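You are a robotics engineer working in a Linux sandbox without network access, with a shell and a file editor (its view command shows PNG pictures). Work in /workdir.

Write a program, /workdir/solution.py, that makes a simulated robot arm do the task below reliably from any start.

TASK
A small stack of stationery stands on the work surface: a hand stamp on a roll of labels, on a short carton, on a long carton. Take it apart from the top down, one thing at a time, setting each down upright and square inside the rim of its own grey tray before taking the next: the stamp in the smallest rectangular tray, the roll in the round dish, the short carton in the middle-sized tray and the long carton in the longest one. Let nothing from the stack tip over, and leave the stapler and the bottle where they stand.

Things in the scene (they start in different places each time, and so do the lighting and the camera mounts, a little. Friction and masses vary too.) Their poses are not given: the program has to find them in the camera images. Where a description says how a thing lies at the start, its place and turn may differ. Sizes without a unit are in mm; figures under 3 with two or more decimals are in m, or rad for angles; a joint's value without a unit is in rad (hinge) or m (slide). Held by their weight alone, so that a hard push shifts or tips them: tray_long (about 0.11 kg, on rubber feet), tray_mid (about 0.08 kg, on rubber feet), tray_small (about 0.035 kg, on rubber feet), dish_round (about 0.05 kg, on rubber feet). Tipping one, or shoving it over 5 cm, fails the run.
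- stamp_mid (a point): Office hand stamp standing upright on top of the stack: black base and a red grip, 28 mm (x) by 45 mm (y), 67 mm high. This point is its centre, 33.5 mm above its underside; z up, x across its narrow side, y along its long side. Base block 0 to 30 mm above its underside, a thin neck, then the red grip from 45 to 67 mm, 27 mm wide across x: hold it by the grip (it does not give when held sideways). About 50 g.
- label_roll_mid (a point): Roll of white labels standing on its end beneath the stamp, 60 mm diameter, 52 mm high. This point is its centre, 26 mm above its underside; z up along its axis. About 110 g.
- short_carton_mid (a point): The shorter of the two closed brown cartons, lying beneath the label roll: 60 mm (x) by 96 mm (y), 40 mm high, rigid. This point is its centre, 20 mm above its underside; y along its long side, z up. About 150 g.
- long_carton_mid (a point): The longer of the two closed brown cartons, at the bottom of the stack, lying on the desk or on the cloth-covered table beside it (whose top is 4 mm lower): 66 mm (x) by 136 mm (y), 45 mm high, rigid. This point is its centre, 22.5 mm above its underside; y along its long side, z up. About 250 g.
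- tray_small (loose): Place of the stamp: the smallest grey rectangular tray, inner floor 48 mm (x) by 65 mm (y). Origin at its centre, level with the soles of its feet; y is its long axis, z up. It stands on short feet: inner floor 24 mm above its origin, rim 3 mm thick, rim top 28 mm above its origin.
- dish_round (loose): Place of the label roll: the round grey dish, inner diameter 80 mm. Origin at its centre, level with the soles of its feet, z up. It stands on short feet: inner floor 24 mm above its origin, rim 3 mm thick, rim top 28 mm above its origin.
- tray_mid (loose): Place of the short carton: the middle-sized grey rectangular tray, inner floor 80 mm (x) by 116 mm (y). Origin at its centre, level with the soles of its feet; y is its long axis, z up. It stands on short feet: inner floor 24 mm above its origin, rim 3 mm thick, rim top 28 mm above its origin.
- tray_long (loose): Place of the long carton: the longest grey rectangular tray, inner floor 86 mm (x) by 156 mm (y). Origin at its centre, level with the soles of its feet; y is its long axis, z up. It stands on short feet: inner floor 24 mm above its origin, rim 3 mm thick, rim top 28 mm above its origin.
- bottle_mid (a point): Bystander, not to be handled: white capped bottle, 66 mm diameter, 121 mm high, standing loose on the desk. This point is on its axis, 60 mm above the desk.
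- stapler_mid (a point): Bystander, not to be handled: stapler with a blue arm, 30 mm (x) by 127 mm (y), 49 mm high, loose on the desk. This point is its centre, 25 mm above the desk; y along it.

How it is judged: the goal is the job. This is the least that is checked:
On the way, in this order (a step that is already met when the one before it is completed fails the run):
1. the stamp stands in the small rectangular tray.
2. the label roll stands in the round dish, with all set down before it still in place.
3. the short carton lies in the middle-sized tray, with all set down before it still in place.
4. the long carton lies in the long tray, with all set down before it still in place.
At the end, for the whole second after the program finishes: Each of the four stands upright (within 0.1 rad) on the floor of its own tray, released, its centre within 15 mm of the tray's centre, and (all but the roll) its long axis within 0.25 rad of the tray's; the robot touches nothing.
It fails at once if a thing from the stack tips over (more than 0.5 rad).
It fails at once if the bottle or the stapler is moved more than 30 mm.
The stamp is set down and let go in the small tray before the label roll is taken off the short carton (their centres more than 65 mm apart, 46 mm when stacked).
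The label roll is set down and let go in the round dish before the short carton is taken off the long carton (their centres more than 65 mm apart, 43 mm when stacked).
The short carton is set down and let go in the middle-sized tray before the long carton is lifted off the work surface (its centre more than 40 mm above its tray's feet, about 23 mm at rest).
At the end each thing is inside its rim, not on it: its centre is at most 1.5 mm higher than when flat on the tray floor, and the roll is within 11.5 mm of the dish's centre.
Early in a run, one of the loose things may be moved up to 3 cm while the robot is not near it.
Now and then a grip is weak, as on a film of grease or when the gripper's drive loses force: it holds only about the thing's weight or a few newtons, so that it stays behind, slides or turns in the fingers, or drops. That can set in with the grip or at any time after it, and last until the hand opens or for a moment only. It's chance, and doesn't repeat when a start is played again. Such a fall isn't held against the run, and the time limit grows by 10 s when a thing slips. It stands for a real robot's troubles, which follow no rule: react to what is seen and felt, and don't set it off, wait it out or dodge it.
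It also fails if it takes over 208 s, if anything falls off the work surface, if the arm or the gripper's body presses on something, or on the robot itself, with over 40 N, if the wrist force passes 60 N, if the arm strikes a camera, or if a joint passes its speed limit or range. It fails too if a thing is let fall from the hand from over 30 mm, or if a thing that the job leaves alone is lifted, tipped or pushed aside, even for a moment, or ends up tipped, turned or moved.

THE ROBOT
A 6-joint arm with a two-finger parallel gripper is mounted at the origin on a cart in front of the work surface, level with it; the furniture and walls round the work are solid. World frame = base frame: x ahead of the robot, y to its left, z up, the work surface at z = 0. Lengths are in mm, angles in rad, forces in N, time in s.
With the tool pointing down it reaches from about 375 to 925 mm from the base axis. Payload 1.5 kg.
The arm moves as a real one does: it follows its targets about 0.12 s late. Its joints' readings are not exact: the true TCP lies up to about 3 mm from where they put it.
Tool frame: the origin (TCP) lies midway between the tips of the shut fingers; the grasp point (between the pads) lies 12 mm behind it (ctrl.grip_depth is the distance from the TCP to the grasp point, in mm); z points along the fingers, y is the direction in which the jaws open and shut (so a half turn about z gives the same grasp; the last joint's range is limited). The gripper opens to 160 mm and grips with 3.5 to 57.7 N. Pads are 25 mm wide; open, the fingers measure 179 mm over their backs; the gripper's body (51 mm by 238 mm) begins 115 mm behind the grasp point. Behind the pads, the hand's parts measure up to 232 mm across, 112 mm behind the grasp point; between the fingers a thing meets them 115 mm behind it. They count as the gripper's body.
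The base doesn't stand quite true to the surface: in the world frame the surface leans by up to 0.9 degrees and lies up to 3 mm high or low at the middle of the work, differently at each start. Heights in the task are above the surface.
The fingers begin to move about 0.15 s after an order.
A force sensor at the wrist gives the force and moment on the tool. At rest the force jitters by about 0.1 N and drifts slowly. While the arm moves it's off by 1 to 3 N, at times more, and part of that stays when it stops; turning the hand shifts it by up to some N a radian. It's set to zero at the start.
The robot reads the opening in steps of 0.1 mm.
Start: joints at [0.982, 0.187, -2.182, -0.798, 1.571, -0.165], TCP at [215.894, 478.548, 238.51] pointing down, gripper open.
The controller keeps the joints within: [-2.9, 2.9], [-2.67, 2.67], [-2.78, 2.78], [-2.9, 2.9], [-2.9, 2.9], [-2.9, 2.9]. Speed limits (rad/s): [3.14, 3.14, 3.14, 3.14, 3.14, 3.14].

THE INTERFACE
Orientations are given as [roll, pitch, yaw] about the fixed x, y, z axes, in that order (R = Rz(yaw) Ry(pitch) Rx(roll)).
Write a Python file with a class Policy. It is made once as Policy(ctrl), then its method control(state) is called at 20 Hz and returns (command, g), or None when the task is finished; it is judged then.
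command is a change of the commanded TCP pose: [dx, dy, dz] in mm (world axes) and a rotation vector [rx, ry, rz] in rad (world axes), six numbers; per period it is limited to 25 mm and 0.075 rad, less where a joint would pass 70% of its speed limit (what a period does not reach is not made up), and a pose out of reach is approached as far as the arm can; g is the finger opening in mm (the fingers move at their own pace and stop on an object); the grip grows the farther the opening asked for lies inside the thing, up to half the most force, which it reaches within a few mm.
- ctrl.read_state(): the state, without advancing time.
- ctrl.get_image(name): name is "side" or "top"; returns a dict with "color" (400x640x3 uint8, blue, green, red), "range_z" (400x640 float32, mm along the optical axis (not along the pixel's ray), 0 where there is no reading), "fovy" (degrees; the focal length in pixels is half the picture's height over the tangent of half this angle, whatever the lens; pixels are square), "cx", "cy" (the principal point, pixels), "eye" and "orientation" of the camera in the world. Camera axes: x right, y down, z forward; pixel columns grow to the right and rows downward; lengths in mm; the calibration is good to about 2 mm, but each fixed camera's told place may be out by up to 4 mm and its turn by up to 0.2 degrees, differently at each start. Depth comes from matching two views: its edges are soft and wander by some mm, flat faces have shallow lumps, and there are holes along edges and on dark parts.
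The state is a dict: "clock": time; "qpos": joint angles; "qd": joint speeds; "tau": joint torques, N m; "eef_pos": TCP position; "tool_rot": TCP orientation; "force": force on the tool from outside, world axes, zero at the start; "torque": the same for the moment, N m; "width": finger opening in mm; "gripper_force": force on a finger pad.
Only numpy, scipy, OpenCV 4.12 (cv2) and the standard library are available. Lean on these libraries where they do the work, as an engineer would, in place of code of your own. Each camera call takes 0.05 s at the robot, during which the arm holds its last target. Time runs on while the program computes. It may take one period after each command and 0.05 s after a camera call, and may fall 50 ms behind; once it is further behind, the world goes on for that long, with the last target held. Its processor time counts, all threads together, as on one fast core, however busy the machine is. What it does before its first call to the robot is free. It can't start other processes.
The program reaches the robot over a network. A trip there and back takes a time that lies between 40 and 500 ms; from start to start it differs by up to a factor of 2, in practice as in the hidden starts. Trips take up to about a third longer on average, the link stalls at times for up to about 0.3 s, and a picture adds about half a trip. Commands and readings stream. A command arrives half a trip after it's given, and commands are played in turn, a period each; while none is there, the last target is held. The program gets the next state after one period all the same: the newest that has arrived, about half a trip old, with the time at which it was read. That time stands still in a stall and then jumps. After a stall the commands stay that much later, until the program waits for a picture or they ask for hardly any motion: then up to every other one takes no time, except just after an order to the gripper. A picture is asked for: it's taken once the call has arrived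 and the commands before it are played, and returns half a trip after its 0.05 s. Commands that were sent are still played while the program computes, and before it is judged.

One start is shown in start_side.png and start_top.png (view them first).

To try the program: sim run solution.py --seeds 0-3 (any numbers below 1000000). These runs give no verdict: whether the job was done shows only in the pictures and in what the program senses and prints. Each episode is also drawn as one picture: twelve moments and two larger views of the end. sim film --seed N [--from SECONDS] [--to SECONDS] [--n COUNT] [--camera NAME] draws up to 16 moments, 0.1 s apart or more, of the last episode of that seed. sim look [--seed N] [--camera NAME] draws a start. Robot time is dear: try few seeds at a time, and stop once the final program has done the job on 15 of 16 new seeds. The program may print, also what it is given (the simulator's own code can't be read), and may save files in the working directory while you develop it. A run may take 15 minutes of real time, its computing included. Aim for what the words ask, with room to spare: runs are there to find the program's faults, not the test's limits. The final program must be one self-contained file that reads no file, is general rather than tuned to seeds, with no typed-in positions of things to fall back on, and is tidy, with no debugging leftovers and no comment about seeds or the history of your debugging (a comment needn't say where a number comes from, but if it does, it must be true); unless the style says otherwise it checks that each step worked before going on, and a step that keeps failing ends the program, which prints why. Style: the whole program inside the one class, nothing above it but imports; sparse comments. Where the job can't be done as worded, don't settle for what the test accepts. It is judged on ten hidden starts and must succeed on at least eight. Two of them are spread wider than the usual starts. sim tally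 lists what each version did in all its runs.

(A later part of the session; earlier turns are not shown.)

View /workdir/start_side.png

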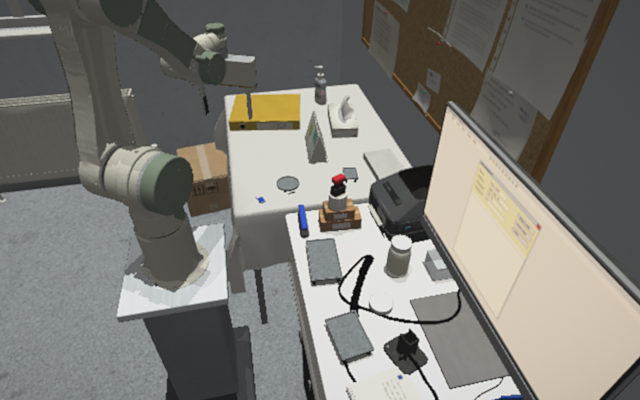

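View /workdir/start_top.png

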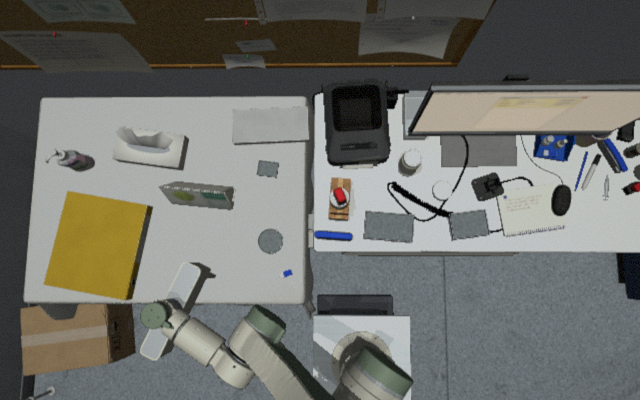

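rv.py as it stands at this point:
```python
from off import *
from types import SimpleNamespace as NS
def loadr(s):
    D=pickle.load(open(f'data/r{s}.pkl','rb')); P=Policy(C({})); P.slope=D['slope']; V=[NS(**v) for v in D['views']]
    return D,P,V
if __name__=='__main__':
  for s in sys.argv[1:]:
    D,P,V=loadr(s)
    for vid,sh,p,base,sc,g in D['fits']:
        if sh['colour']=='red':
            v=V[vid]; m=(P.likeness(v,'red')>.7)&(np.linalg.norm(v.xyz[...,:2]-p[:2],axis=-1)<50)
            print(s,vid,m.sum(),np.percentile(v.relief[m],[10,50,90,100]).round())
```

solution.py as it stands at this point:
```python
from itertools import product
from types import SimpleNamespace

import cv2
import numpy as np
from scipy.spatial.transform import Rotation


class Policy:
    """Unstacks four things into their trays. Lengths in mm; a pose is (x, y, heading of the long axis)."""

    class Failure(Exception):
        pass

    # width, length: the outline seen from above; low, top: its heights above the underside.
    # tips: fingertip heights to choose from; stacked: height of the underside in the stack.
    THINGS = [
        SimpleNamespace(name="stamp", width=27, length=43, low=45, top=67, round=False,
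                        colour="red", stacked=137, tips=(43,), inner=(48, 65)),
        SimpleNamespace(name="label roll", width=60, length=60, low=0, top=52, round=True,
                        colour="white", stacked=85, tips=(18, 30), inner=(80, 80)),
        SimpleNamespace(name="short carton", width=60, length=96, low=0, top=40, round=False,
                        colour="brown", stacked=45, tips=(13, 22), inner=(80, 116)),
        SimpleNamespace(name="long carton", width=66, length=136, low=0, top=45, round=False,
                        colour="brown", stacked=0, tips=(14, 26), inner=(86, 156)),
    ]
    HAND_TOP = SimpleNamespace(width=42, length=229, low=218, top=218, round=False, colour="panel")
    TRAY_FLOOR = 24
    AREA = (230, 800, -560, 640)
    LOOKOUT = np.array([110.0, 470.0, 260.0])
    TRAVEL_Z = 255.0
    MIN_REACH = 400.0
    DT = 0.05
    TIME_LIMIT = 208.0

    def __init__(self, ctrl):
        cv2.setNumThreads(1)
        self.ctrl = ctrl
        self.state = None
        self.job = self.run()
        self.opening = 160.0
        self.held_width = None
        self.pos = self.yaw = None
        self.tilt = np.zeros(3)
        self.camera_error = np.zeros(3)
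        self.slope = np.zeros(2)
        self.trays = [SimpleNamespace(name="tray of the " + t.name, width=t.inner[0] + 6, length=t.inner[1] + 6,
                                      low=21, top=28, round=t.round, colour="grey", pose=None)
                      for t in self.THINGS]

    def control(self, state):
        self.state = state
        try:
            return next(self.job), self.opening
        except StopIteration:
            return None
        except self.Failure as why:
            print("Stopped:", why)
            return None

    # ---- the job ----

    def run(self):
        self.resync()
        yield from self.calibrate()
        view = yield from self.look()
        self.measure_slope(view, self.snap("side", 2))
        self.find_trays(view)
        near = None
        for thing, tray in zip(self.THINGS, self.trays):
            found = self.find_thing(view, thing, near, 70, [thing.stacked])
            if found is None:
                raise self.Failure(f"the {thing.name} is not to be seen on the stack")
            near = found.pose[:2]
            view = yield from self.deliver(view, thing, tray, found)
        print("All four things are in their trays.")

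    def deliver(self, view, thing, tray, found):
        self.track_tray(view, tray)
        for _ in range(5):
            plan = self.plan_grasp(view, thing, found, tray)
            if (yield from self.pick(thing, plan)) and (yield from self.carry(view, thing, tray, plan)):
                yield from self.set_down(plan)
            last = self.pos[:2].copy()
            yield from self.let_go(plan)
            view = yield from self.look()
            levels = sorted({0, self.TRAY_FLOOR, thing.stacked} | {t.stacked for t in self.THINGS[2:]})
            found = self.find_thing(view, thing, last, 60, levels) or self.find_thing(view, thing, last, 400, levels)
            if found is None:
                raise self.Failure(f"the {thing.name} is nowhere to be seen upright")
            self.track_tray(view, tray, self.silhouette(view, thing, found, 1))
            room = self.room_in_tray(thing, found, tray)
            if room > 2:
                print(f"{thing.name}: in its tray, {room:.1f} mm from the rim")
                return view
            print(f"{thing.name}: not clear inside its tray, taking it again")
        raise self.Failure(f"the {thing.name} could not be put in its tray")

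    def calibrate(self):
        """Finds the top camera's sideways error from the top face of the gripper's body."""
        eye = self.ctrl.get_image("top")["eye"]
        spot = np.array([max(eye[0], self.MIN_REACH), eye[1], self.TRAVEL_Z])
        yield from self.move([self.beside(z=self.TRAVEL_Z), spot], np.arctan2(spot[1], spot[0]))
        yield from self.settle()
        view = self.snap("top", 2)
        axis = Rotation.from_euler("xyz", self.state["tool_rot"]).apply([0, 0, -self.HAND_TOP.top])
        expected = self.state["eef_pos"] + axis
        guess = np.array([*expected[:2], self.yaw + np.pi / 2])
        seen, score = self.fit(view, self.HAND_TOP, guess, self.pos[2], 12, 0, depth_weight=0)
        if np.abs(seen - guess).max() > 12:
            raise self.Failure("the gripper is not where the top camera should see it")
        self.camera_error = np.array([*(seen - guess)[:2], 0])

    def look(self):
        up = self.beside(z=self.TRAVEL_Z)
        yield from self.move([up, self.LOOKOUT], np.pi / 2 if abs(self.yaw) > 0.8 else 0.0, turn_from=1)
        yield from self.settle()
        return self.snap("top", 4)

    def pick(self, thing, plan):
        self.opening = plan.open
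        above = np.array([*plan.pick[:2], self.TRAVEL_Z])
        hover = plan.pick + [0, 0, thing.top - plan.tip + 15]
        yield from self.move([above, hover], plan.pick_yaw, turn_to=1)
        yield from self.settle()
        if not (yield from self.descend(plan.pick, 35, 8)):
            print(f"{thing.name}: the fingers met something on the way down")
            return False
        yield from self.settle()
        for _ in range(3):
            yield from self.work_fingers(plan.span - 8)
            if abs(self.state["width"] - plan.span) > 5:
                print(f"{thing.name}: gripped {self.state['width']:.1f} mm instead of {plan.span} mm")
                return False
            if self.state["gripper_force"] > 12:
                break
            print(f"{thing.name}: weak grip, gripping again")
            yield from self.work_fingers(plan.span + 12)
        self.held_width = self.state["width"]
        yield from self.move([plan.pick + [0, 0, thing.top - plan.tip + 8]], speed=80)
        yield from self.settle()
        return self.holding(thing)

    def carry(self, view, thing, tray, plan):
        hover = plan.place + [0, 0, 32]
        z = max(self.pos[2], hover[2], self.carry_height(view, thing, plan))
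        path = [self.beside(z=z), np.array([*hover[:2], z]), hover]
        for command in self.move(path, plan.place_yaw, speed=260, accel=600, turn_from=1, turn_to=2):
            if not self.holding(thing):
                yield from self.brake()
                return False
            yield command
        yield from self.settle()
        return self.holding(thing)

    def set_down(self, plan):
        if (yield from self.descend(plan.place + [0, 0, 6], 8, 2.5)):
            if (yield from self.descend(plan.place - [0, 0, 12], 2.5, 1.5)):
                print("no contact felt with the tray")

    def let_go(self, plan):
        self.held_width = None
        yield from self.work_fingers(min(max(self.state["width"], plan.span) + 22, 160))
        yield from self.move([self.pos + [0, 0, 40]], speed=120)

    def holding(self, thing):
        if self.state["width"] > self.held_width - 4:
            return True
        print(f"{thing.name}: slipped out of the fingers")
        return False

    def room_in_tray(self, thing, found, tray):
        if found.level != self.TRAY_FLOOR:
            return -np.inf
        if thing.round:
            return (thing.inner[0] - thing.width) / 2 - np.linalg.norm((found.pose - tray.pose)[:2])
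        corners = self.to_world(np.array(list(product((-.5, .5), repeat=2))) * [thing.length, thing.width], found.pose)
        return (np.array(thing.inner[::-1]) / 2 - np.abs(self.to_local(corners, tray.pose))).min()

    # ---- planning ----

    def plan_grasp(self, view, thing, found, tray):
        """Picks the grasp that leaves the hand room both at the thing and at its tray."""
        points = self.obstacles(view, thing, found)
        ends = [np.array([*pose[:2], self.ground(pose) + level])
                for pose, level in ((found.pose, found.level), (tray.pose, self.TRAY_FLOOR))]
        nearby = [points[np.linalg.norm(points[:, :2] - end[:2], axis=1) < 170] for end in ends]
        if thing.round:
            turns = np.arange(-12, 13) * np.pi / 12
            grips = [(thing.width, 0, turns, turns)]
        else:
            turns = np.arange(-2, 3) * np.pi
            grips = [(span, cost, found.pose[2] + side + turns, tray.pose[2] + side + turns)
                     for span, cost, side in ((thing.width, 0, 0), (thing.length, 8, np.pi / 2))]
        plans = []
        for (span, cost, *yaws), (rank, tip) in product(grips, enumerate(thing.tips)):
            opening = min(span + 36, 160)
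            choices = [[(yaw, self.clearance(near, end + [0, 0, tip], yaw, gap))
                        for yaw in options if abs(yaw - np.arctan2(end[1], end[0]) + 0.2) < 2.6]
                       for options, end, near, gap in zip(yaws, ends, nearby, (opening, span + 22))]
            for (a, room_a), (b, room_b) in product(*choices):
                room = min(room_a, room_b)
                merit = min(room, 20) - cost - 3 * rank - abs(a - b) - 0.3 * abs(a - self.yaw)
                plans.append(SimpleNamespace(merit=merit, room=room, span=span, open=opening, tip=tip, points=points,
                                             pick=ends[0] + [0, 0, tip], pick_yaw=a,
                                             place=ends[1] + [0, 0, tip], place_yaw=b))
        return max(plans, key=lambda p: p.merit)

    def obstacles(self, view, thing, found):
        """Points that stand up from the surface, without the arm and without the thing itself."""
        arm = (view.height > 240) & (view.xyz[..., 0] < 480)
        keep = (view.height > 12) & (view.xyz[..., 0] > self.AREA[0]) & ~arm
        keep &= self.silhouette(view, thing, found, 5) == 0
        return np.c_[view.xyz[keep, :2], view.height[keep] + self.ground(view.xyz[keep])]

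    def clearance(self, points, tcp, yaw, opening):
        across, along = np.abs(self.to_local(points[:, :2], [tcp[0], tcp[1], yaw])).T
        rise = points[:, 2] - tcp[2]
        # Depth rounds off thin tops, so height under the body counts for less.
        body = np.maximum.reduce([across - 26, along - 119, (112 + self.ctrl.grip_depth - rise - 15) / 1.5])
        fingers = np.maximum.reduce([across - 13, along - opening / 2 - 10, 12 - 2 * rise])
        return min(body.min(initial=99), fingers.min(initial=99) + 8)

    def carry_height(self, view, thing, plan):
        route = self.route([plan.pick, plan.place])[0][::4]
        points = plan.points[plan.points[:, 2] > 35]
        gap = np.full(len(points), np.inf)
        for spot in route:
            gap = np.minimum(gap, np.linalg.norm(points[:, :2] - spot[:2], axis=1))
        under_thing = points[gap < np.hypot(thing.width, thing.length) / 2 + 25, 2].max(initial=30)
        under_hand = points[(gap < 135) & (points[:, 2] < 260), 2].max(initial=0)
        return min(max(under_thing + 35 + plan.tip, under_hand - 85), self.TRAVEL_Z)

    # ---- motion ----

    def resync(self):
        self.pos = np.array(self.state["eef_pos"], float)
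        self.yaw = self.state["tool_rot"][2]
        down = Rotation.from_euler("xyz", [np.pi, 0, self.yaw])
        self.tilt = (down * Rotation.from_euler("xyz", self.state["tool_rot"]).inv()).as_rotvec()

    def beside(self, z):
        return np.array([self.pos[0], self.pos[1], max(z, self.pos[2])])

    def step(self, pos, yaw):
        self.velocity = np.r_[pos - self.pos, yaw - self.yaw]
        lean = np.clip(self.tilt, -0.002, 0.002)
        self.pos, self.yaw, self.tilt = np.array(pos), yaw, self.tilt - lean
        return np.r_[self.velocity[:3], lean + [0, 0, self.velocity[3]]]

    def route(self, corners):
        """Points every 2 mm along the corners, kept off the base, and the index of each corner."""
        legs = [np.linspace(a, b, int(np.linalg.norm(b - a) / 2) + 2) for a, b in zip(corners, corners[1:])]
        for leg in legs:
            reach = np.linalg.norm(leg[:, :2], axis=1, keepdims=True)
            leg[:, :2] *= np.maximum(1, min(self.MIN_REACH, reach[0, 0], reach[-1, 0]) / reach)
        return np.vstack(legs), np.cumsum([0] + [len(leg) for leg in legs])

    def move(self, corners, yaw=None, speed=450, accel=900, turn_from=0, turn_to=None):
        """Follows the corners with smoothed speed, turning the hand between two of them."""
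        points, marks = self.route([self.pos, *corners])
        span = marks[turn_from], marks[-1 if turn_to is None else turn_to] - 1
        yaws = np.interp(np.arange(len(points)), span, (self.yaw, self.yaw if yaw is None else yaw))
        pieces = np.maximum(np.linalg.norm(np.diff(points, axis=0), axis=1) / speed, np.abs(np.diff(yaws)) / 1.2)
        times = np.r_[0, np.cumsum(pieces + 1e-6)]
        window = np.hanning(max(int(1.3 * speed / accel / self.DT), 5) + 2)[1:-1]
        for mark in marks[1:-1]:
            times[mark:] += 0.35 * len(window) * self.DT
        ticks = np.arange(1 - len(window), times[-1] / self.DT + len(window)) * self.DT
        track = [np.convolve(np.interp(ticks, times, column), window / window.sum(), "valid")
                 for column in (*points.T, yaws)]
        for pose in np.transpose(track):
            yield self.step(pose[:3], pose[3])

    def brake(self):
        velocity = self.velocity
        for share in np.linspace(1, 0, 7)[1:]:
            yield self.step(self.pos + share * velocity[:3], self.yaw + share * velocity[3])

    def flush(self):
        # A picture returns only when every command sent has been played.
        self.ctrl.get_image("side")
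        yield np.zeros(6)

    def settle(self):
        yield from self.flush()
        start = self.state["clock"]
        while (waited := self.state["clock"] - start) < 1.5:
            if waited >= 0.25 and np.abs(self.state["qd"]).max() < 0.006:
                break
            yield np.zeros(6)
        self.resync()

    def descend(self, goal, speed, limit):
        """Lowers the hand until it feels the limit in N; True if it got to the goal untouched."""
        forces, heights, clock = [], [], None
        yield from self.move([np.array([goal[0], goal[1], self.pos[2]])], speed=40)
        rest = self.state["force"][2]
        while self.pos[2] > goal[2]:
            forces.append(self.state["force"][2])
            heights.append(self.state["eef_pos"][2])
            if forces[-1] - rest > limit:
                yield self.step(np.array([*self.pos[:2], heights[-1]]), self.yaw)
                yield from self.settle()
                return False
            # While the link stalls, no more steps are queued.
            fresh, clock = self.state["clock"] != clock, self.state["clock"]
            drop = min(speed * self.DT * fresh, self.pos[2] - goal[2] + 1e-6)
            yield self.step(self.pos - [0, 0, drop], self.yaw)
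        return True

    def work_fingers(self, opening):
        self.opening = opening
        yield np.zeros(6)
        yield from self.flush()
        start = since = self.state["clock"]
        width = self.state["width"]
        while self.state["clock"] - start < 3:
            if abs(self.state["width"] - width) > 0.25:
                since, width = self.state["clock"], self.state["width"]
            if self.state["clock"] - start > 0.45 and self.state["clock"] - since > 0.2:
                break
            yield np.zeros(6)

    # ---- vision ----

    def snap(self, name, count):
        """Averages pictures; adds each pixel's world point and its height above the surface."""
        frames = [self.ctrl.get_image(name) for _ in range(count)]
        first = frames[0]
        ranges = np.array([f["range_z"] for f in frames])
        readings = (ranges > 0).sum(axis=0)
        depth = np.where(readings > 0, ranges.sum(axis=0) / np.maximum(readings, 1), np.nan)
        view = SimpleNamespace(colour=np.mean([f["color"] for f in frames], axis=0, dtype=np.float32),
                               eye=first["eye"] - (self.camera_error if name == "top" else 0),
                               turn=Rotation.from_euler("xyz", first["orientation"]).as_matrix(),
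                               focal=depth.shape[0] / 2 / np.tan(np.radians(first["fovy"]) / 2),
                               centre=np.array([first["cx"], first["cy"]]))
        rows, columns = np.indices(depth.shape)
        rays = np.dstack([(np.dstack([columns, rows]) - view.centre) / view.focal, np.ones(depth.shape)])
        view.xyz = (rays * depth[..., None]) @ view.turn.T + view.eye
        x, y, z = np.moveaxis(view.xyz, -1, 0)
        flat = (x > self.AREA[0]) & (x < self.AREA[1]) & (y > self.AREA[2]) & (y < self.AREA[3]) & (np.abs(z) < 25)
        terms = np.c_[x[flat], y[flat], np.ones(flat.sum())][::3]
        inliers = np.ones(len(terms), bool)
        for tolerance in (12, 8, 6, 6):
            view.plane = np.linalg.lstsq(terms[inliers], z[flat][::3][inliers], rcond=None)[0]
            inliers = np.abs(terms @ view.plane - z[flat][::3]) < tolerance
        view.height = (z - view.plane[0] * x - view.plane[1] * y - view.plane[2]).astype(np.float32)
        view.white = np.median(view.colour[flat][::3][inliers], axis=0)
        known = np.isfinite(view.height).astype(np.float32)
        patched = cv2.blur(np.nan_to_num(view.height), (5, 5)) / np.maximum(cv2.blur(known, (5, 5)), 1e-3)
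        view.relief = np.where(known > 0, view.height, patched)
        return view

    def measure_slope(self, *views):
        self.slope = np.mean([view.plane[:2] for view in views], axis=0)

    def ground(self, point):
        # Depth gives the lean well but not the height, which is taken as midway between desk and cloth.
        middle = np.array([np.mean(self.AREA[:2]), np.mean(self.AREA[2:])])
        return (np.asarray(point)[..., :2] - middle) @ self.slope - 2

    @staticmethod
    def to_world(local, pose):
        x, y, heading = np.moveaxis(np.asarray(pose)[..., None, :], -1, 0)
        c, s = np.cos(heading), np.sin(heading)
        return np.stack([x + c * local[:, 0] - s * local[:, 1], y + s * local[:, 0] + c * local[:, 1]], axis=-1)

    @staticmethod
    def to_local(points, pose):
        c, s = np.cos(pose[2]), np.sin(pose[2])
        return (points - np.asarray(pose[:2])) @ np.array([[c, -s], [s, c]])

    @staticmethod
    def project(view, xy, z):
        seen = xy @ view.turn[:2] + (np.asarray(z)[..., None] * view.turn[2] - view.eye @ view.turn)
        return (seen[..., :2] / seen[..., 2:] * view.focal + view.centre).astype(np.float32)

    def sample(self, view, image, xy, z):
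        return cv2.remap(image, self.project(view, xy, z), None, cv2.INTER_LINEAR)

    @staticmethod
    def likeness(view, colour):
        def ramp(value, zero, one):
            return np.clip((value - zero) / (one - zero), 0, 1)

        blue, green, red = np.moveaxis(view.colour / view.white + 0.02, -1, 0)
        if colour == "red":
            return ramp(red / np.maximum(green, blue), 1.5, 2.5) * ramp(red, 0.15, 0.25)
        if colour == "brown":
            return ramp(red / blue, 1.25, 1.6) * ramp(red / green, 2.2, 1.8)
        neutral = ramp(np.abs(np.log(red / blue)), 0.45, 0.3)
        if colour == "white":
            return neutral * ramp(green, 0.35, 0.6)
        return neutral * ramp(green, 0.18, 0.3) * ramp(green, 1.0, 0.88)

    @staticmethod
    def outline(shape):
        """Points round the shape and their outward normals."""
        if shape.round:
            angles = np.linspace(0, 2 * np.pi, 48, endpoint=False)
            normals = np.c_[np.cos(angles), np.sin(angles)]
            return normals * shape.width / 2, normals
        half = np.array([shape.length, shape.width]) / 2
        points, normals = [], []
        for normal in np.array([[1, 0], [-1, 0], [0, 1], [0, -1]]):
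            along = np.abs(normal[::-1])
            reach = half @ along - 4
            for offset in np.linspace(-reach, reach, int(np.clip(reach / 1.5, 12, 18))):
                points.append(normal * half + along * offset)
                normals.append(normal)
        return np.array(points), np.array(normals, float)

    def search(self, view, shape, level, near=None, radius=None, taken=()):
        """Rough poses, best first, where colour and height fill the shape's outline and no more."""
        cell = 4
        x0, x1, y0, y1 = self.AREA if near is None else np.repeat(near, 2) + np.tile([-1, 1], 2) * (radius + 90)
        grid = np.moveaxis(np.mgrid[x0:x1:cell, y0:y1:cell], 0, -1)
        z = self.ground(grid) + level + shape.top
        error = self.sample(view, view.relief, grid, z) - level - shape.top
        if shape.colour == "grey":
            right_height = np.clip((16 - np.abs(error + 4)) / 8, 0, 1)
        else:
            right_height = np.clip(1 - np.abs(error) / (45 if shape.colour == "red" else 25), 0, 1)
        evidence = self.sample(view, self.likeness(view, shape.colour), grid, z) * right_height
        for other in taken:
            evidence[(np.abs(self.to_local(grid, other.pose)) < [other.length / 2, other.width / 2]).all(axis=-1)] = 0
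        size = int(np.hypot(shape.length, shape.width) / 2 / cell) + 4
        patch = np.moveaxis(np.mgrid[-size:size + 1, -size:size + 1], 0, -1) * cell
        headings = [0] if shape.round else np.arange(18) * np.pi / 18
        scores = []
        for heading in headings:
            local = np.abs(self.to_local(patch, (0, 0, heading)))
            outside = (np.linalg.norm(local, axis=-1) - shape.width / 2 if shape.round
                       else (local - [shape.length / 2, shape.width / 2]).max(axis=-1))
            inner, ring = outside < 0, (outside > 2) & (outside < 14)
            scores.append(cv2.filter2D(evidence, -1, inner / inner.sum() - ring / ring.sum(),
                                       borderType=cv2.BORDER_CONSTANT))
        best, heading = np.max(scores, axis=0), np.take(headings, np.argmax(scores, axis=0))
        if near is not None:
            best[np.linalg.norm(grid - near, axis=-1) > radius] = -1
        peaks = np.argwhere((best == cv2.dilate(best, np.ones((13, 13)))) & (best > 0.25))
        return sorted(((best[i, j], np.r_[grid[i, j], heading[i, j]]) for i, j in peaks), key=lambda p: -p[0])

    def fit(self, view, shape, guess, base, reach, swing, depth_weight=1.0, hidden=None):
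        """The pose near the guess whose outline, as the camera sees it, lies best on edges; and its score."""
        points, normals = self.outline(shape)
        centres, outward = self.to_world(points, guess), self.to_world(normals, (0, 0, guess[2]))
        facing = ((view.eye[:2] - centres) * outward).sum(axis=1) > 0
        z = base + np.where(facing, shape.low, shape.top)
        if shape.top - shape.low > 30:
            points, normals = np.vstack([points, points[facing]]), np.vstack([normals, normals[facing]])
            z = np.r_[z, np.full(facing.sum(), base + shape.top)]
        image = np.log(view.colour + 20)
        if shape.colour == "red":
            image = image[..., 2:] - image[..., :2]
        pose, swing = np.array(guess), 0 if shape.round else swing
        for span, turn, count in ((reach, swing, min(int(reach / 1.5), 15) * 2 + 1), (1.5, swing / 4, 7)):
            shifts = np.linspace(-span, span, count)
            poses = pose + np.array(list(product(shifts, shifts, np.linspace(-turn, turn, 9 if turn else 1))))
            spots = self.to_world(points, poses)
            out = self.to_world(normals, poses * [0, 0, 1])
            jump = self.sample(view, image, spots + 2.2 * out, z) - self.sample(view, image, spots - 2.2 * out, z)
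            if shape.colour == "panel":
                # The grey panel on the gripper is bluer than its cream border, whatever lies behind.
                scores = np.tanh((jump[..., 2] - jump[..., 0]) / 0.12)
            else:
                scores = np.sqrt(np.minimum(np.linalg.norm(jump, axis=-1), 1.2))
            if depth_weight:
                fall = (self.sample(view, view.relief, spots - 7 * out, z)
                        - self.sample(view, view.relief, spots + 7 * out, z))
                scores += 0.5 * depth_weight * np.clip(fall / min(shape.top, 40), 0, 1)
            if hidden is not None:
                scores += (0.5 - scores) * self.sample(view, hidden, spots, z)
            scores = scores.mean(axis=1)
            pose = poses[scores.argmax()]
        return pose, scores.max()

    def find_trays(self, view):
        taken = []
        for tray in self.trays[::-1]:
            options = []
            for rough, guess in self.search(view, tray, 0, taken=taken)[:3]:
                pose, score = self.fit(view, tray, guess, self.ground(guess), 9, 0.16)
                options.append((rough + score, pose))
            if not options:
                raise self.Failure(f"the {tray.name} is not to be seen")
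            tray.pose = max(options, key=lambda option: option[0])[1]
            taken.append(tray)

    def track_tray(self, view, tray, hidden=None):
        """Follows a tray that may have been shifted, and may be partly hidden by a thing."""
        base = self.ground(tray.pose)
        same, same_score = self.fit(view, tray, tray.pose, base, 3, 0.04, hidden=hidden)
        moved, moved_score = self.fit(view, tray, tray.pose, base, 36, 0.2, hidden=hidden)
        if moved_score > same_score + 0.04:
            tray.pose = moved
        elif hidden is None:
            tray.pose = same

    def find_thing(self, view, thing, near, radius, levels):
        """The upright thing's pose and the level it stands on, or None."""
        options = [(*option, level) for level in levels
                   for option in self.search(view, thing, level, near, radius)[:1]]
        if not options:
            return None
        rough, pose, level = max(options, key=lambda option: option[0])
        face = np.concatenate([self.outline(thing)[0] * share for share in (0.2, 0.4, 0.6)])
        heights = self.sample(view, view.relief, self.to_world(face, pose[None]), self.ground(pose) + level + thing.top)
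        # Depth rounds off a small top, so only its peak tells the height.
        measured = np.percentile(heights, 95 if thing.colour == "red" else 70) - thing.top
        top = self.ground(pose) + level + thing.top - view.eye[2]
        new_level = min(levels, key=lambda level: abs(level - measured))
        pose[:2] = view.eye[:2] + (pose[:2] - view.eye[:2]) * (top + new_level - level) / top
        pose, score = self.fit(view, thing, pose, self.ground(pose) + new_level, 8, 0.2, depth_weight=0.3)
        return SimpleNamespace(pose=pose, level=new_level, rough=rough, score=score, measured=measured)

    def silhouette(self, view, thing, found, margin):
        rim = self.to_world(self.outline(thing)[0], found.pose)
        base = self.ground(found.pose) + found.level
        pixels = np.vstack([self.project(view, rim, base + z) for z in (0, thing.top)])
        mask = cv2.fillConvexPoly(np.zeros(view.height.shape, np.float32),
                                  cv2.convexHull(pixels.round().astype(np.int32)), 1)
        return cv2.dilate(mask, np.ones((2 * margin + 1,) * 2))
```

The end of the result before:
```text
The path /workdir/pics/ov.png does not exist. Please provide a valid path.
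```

```bash
cd /workdir; ls -laS data | head -8; rm data/r_*; cat > v6.py <<'E'
from rv import *
o=[]
for s,vid,c in ((0,3,(545,311)),(1,3,(525,45)),(2,3,(488,333))):
    D,P,V=loadr(s); v=V[vid]
    g=np.moveaxis(np.mgrid[70:-70:-1/3,70:-70:-1/3],0,-1)+c; z=np.full(g.shape[:2],137.)
    im=P.sample(v,v.colour,g,z).astype('u1'); h=P.sample(v,v.relief,g,z); L=P.sample(v,P.likeness(v,'white'),g,z)
    o.append(np.hstack([im,cv2.applyColorMap(np.clip((h-60)/90*255,0,255).astype('u1'),cv2.COLORMAP_TURBO),cv2.cvtColor((L*255).astype('u1'),cv2.COLOR_GRAY2BGR)]))
    r=np.linalg.norm(g-c,axis=-1); print([np.percentile(h[(r>a)&(r<a+5)],[20,50,90]).round().tolist() for a in range(0,40,5)])
cv2.imwrite('pics/z.png',np.vstack(o))
E
python3 v6.py
```

View /workdir/pics/z.png

```text
total 511664
-rw-r--r-- 1 agent agent 67108864 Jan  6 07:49 r_1799221782294652480.pkl
-rw-r--r-- 1 agent agent 67108864 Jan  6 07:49 r_1799221791147673492.pkl
-rw-r--r-- 1 agent agent 67108864 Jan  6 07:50 r_1799221810817306282.pkl
-rw-r--r-- 1 agent agent 66979694 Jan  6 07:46 r1.pkl
-rw-r--r-- 1 agent agent 66802351 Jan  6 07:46 r0.pkl
-rw-r--r-- 1 agent agent 52261903 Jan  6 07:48 r2.pkl
-rw-r--r-- 1 agent agent 21768916 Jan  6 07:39 probe.pkl
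[[103.0, 104.0, 108.0], [107.0, 111.0, 118.0], [116.0, 121.0, 126.0], [122.0, 125.0, 130.0], [113.0, 125.0, 130.0], [84.0, 113.0, 125.0], [42.0, 85.0, 113.0], [19.0, 51.0, 94.0]]
[[117.0, 123.0, 130.0], [108.0, 124.0, 130.0], [109.0, 120.0, 129.0], [101.0, 119.0, 129.0], [82.0, 122.0, 130.0], [27.0, 111.0, 130.0], [7.0, 93.0, 120.0], [2.0, 78.0, 100.0]]
[[99.0, 103.0, 109.0], [103.0, 110.0, 119.0], [113.0, 120.0, 126.0], [121.0, 124.0, 127.0], [116.0, 121.0, 126.0], [100.0, 110.0, 118.0], [75.0, 91.0, 103.0], [40.0, 72.0, 88.0]]
```

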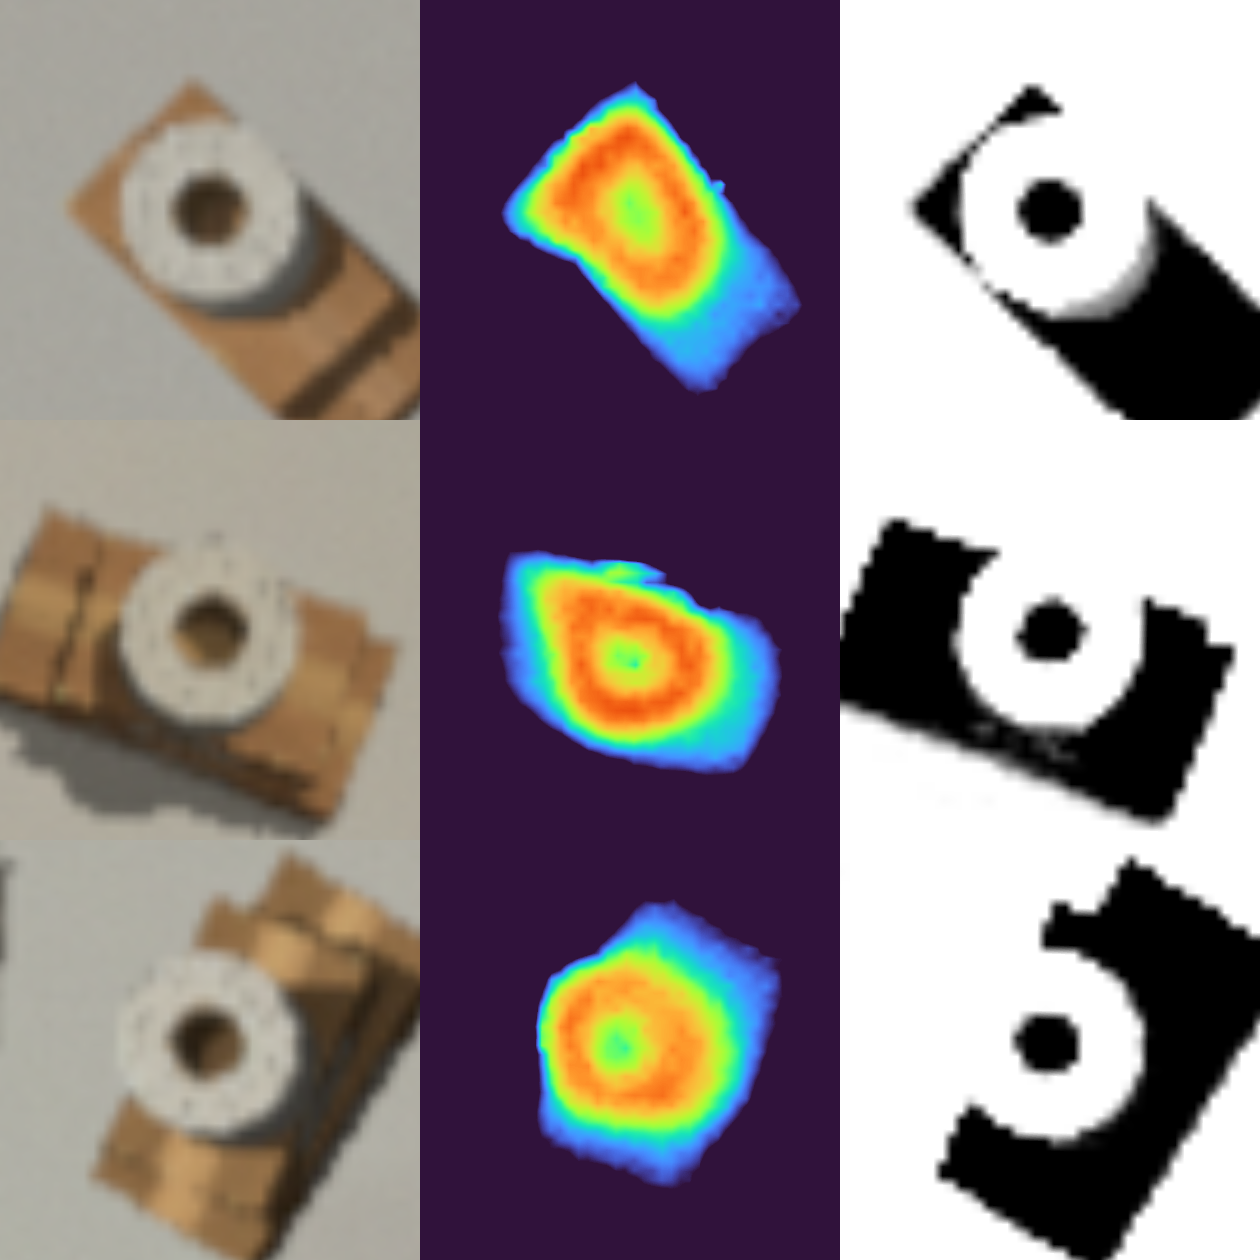

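```bash
cd /workdir; python3 - <<'E'
t=open('solution.py').read()
def rep(a,b):
    global t
    assert t.count(a)==1,a
    t=t.replace(a,b)
rep('''    # tips: fingertip heights to choose from; stacked: height of the underside in the stack.
''','''    # stacked: height of the underside in the stack; tips: fingertip heights to choose from.
    # blunting: how much too low the depth camera reads its top; inner: its tray's floor.
''')
rep('colour="red", stacked=137, tips=(43,),','colour="red", stacked=137, tips=(43,), blunting=4,')
rep('tips=(18, 30),','tips=(18, 30), blunting=8,')
rep('tips=(13, 22),','tips=(13, 22), blunting=0,')
rep('tips=(14, 26),','tips=(14, 26), blunting=0,')
rep("    TRAY_FLOOR = 24\n","    CORE_RADIUS = 12.5\n    TRAY_FLOOR = 24\n")
rep('''            scores.append(cv2.filter2D(evidence, -1, inner / inner.sum() - ring / ring.sum(),
                                       borderType=cv2.BORDER_CONSTANT))
''','''            kernel = inner / inner.sum() - ring / ring.sum()
            if shape.colour == "white":
                core = np.linalg.norm(patch, axis=-1) < self.CORE_RADIUS
                kernel = (inner & ~core) / (inner & ~core).sum() - core / core.sum() / 2 - ring / ring.sum() / 2
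            scores.append(cv2.filter2D(evidence, -1, kernel, borderType=cv2.BORDER_CONSTANT))
''')
rep('''        else:
            right_height = np.clip(1 - np.abs(error) / (45 if shape.colour == "red" else 25), 0, 1)
''','''        else:
            right_height = np.clip(1.3 - np.abs(error + 3 + 2 * shape.blunting) / (22 + 2 * shape.blunting), 0, 1)
''')
rep('''        image = np.log(view.colour + 20)
''','''        if shape.colour == "white":
            core = self.outline(shape)[1]
            points, normals = np.vstack([points, core * self.CORE_RADIUS]), np.vstack([normals, -core])
            z = np.r_[z, np.full(len(core), base + shape.top)]
        image = np.log(view.colour + 20)
''')
a=t.index("        rough, pose, level = max(options"); b=t.index("    def silhouette")
t=t[:a]+'''        rough, pose, guessed = max(options, key=lambda option: option[0])
        face = np.concatenate([self.outline(thing)[0] * share for share in (0.2, 0.45, 0.7)])
        top = self.ground(pose) + guessed + thing.top
        heights = self.sample(view, view.relief, self.to_world(face, pose[None]), top)
        measured = np.percentile(heights, 95) + thing.blunting - thing.top
        on_tray = any(self.covers(tray, pose[:2]) for tray in self.trays)
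        level = min(levels, key=lambda level: abs(level - measured) + 10 * (on_tray != (level == self.TRAY_FLOOR)))
        pose[:2] += (pose[:2] - view.eye[:2]) * (level - guessed) / (top - view.eye[2])
        pose, score = self.fit(view, thing, pose, self.ground(pose) + level, 12, 0.2, depth_weight=0.2)
        return SimpleNamespace(pose=pose, level=level, rough=rough, score=score, measured=measured)

    def covers(self, tray, points):
        return (np.abs(self.to_local(points, tray.pose)) < [tray.length / 2, tray.width / 2]).all(axis=-1)

'''+t[b:]
rep("evidence[(np.abs(self.to_local(grid, other.pose)) < [other.length / 2, other.width / 2]).all(axis=-1)] = 0","evidence[self.covers(other, grid)] = 0")
open('solution.py','w').write(t)

t=open('wrap.txt').read()
a=t.index("                if n=='side' or not"); b=t.index("                return im")
t=t[:a]+"                s.raw=s.raw[-5:]+[im]\n                if not s.D['sides']: s.keep('first',im)\n"+t[b:]
rep("        s.ctrl=X()\n","""        s.ctrl=X(); s.raw=[]
    def keep(s,n,im): s.D['sides'].append((n,s.state,{**im,'range_z':im['range_z'].astype('f2')}))
""")
a=t.index("s.D['views'].append("); b=t.index("    def fit")
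t=t[:a]+"""fr=s.raw[-c:]; R=np.array([f['range_z'] for f in fr])
        s.D['views'].append(dict(name=n,t=s.state['clock'],err=s.camera_error,im={**fr[0],'color':v.colour.round().astype('u1'),'range_z':(R.sum(0)/np.maximum((R>0).sum(0),1)).astype('f2')})); return v
"""+t[b:]
rep("        w=s.state['width']","        s.keep('hover',s.raw[-1]); w=s.state['width']")
open('wrap.txt','w').write(t)
E
cat > v7.py <<'E'
from rv import *
o=[]
for s,vid,c in ((0,3,(545,311)),(1,3,(525,45)),(2,3,(488,333))):
    D,P,V=loadr(s); P.find_trays(V[1]); f=P.find_thing(V[vid],P.THINGS[1],np.array(c),400,[0,24,45,85]); print(f)
    o.append(draw(P,V[vid],P.THINGS[1],f.pose,P.ground(f.pose)+f.level,120,3))
cv2.imwrite('pics/z.png',np.hstack(o))
E
python3 v7.py; python3 - <<'E'
t=open('rv.py').read()
t=t.replace("V=[NS(**v) for v in D['views']]","""V=[]
    for v in D['views']:
        im=v['im']; P.ctrl=C({(v['name'],0):{**im,'range_z':im['range_z'].astype('f4')}}); P.camera_error=v['err']; V.append(P.snap(v['name'],1)); V[-1].t=v['t']; V[-1].name=v['name']""")
open('rv.py','w').write(t)
E
```

View /workdir/pics/z.png

```text
Traceback (most recent call last):
  File "/workdir/v7.py", line 4, in <module>
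    D,P,V=loadr(s); P.find_trays(V[1]); f=P.find_thing(V[vid],P.THINGS[1],np.array(c),400,[0,24,45,85]); print(f)
                                          ~~~~~~~~~~~~^^^^^^^^^^^^^^^^^^^^^^^^^^^^^^^^^^^^^^^^^^^^^^^^^
  File "/workdir/solution.py", line 524, in find_thing
    pose[:2] += (pose[:2] - view.eye[:2]) * (level - guessed) / (top - view.eye[2])
numpy._core._exceptions._UFuncOutputCastingError: Cannot cast ufunc 'add' output from dtype('float64') to dtype('int64') with casting rule 'same_kind'
```

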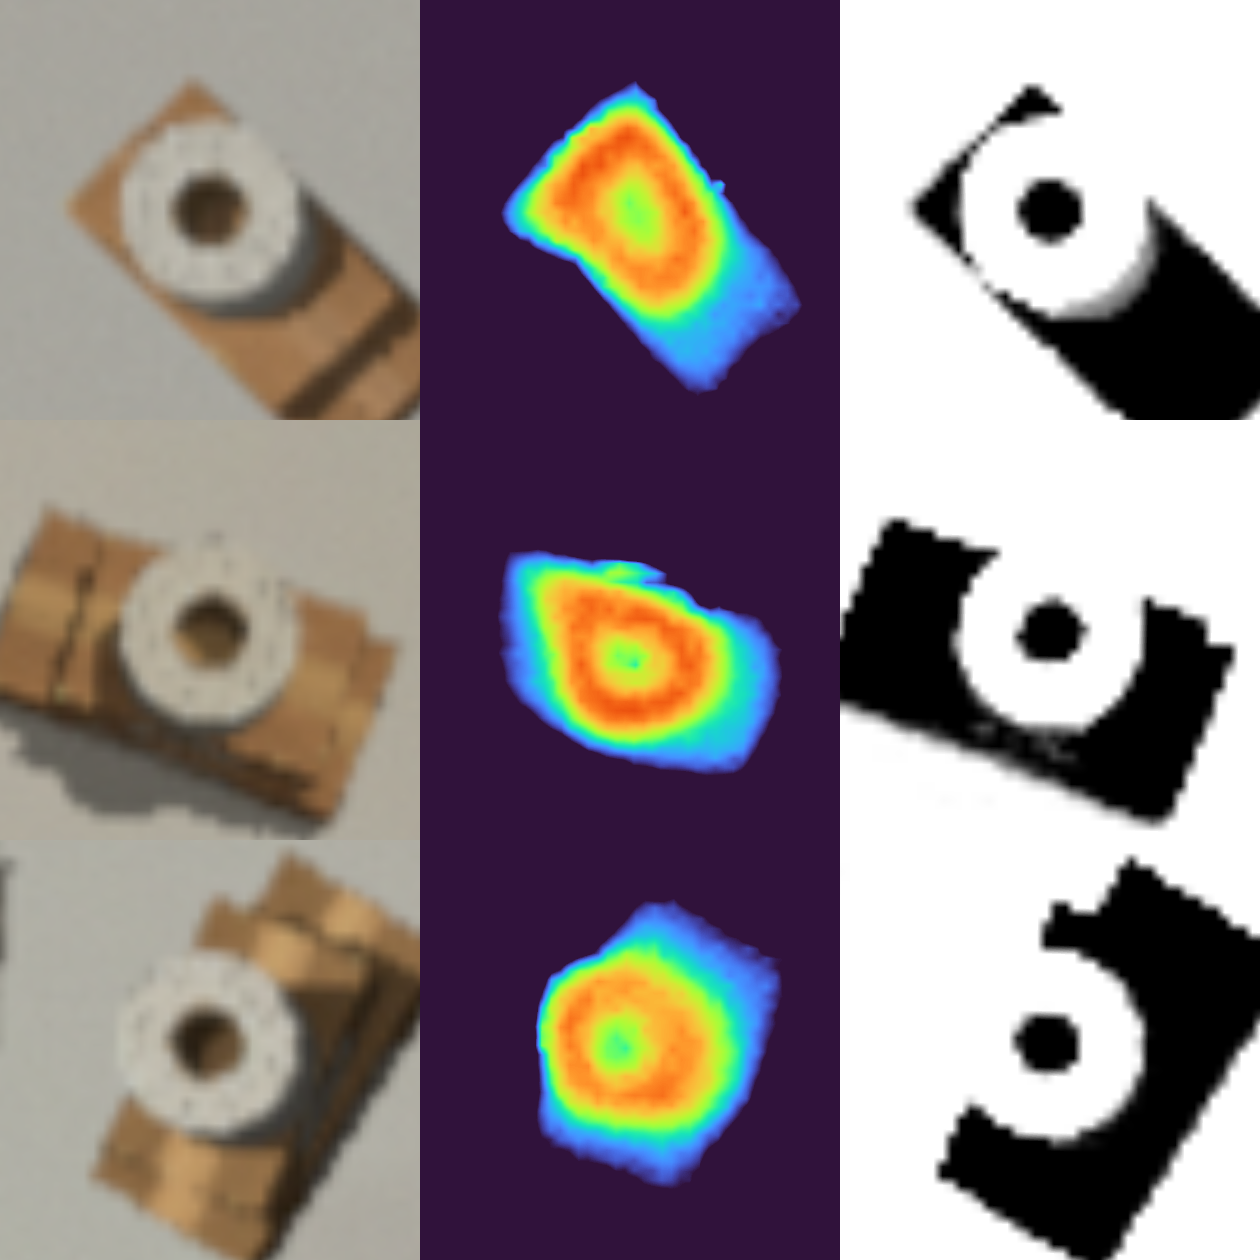

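```bash
cd /workdir; sed -i 's/np.mgrid\[x0:x1:cell, y0:y1:cell\], 0, -1)/np.mgrid[x0:x1:cell, y0:y1:cell], 0, -1).astype(float)/' solution.py
sed -i "s/D,P,V=loadr(s);/D=pickle.load(open(f'data\/r{s}.pkl','rb')); P=Policy(C({})); P.slope=D['slope']; V=[NS(**v) for v in D['views']];/" v7.py; python3 v7.py; wc -l solution.py
```

View /workdir/pics/z.png

```text
namespace(pose=array([545., 311.,   0.]), level=85, rough=np.float32(0.6859426), score=np.float32(0.8800916), measured=np.float32(86.851135))
namespace(pose=array([525. ,  44.5,   0. ]), level=85, rough=np.float32(0.6251029), score=np.float32(0.8456845), measured=np.float32(86.34662))
namespace(pose=array([490., 334.,   0.]), level=85, rough=np.float32(0.77759784), score=np.float32(0.8729165), measured=np.float32(82.23346))
537 solution.py
```

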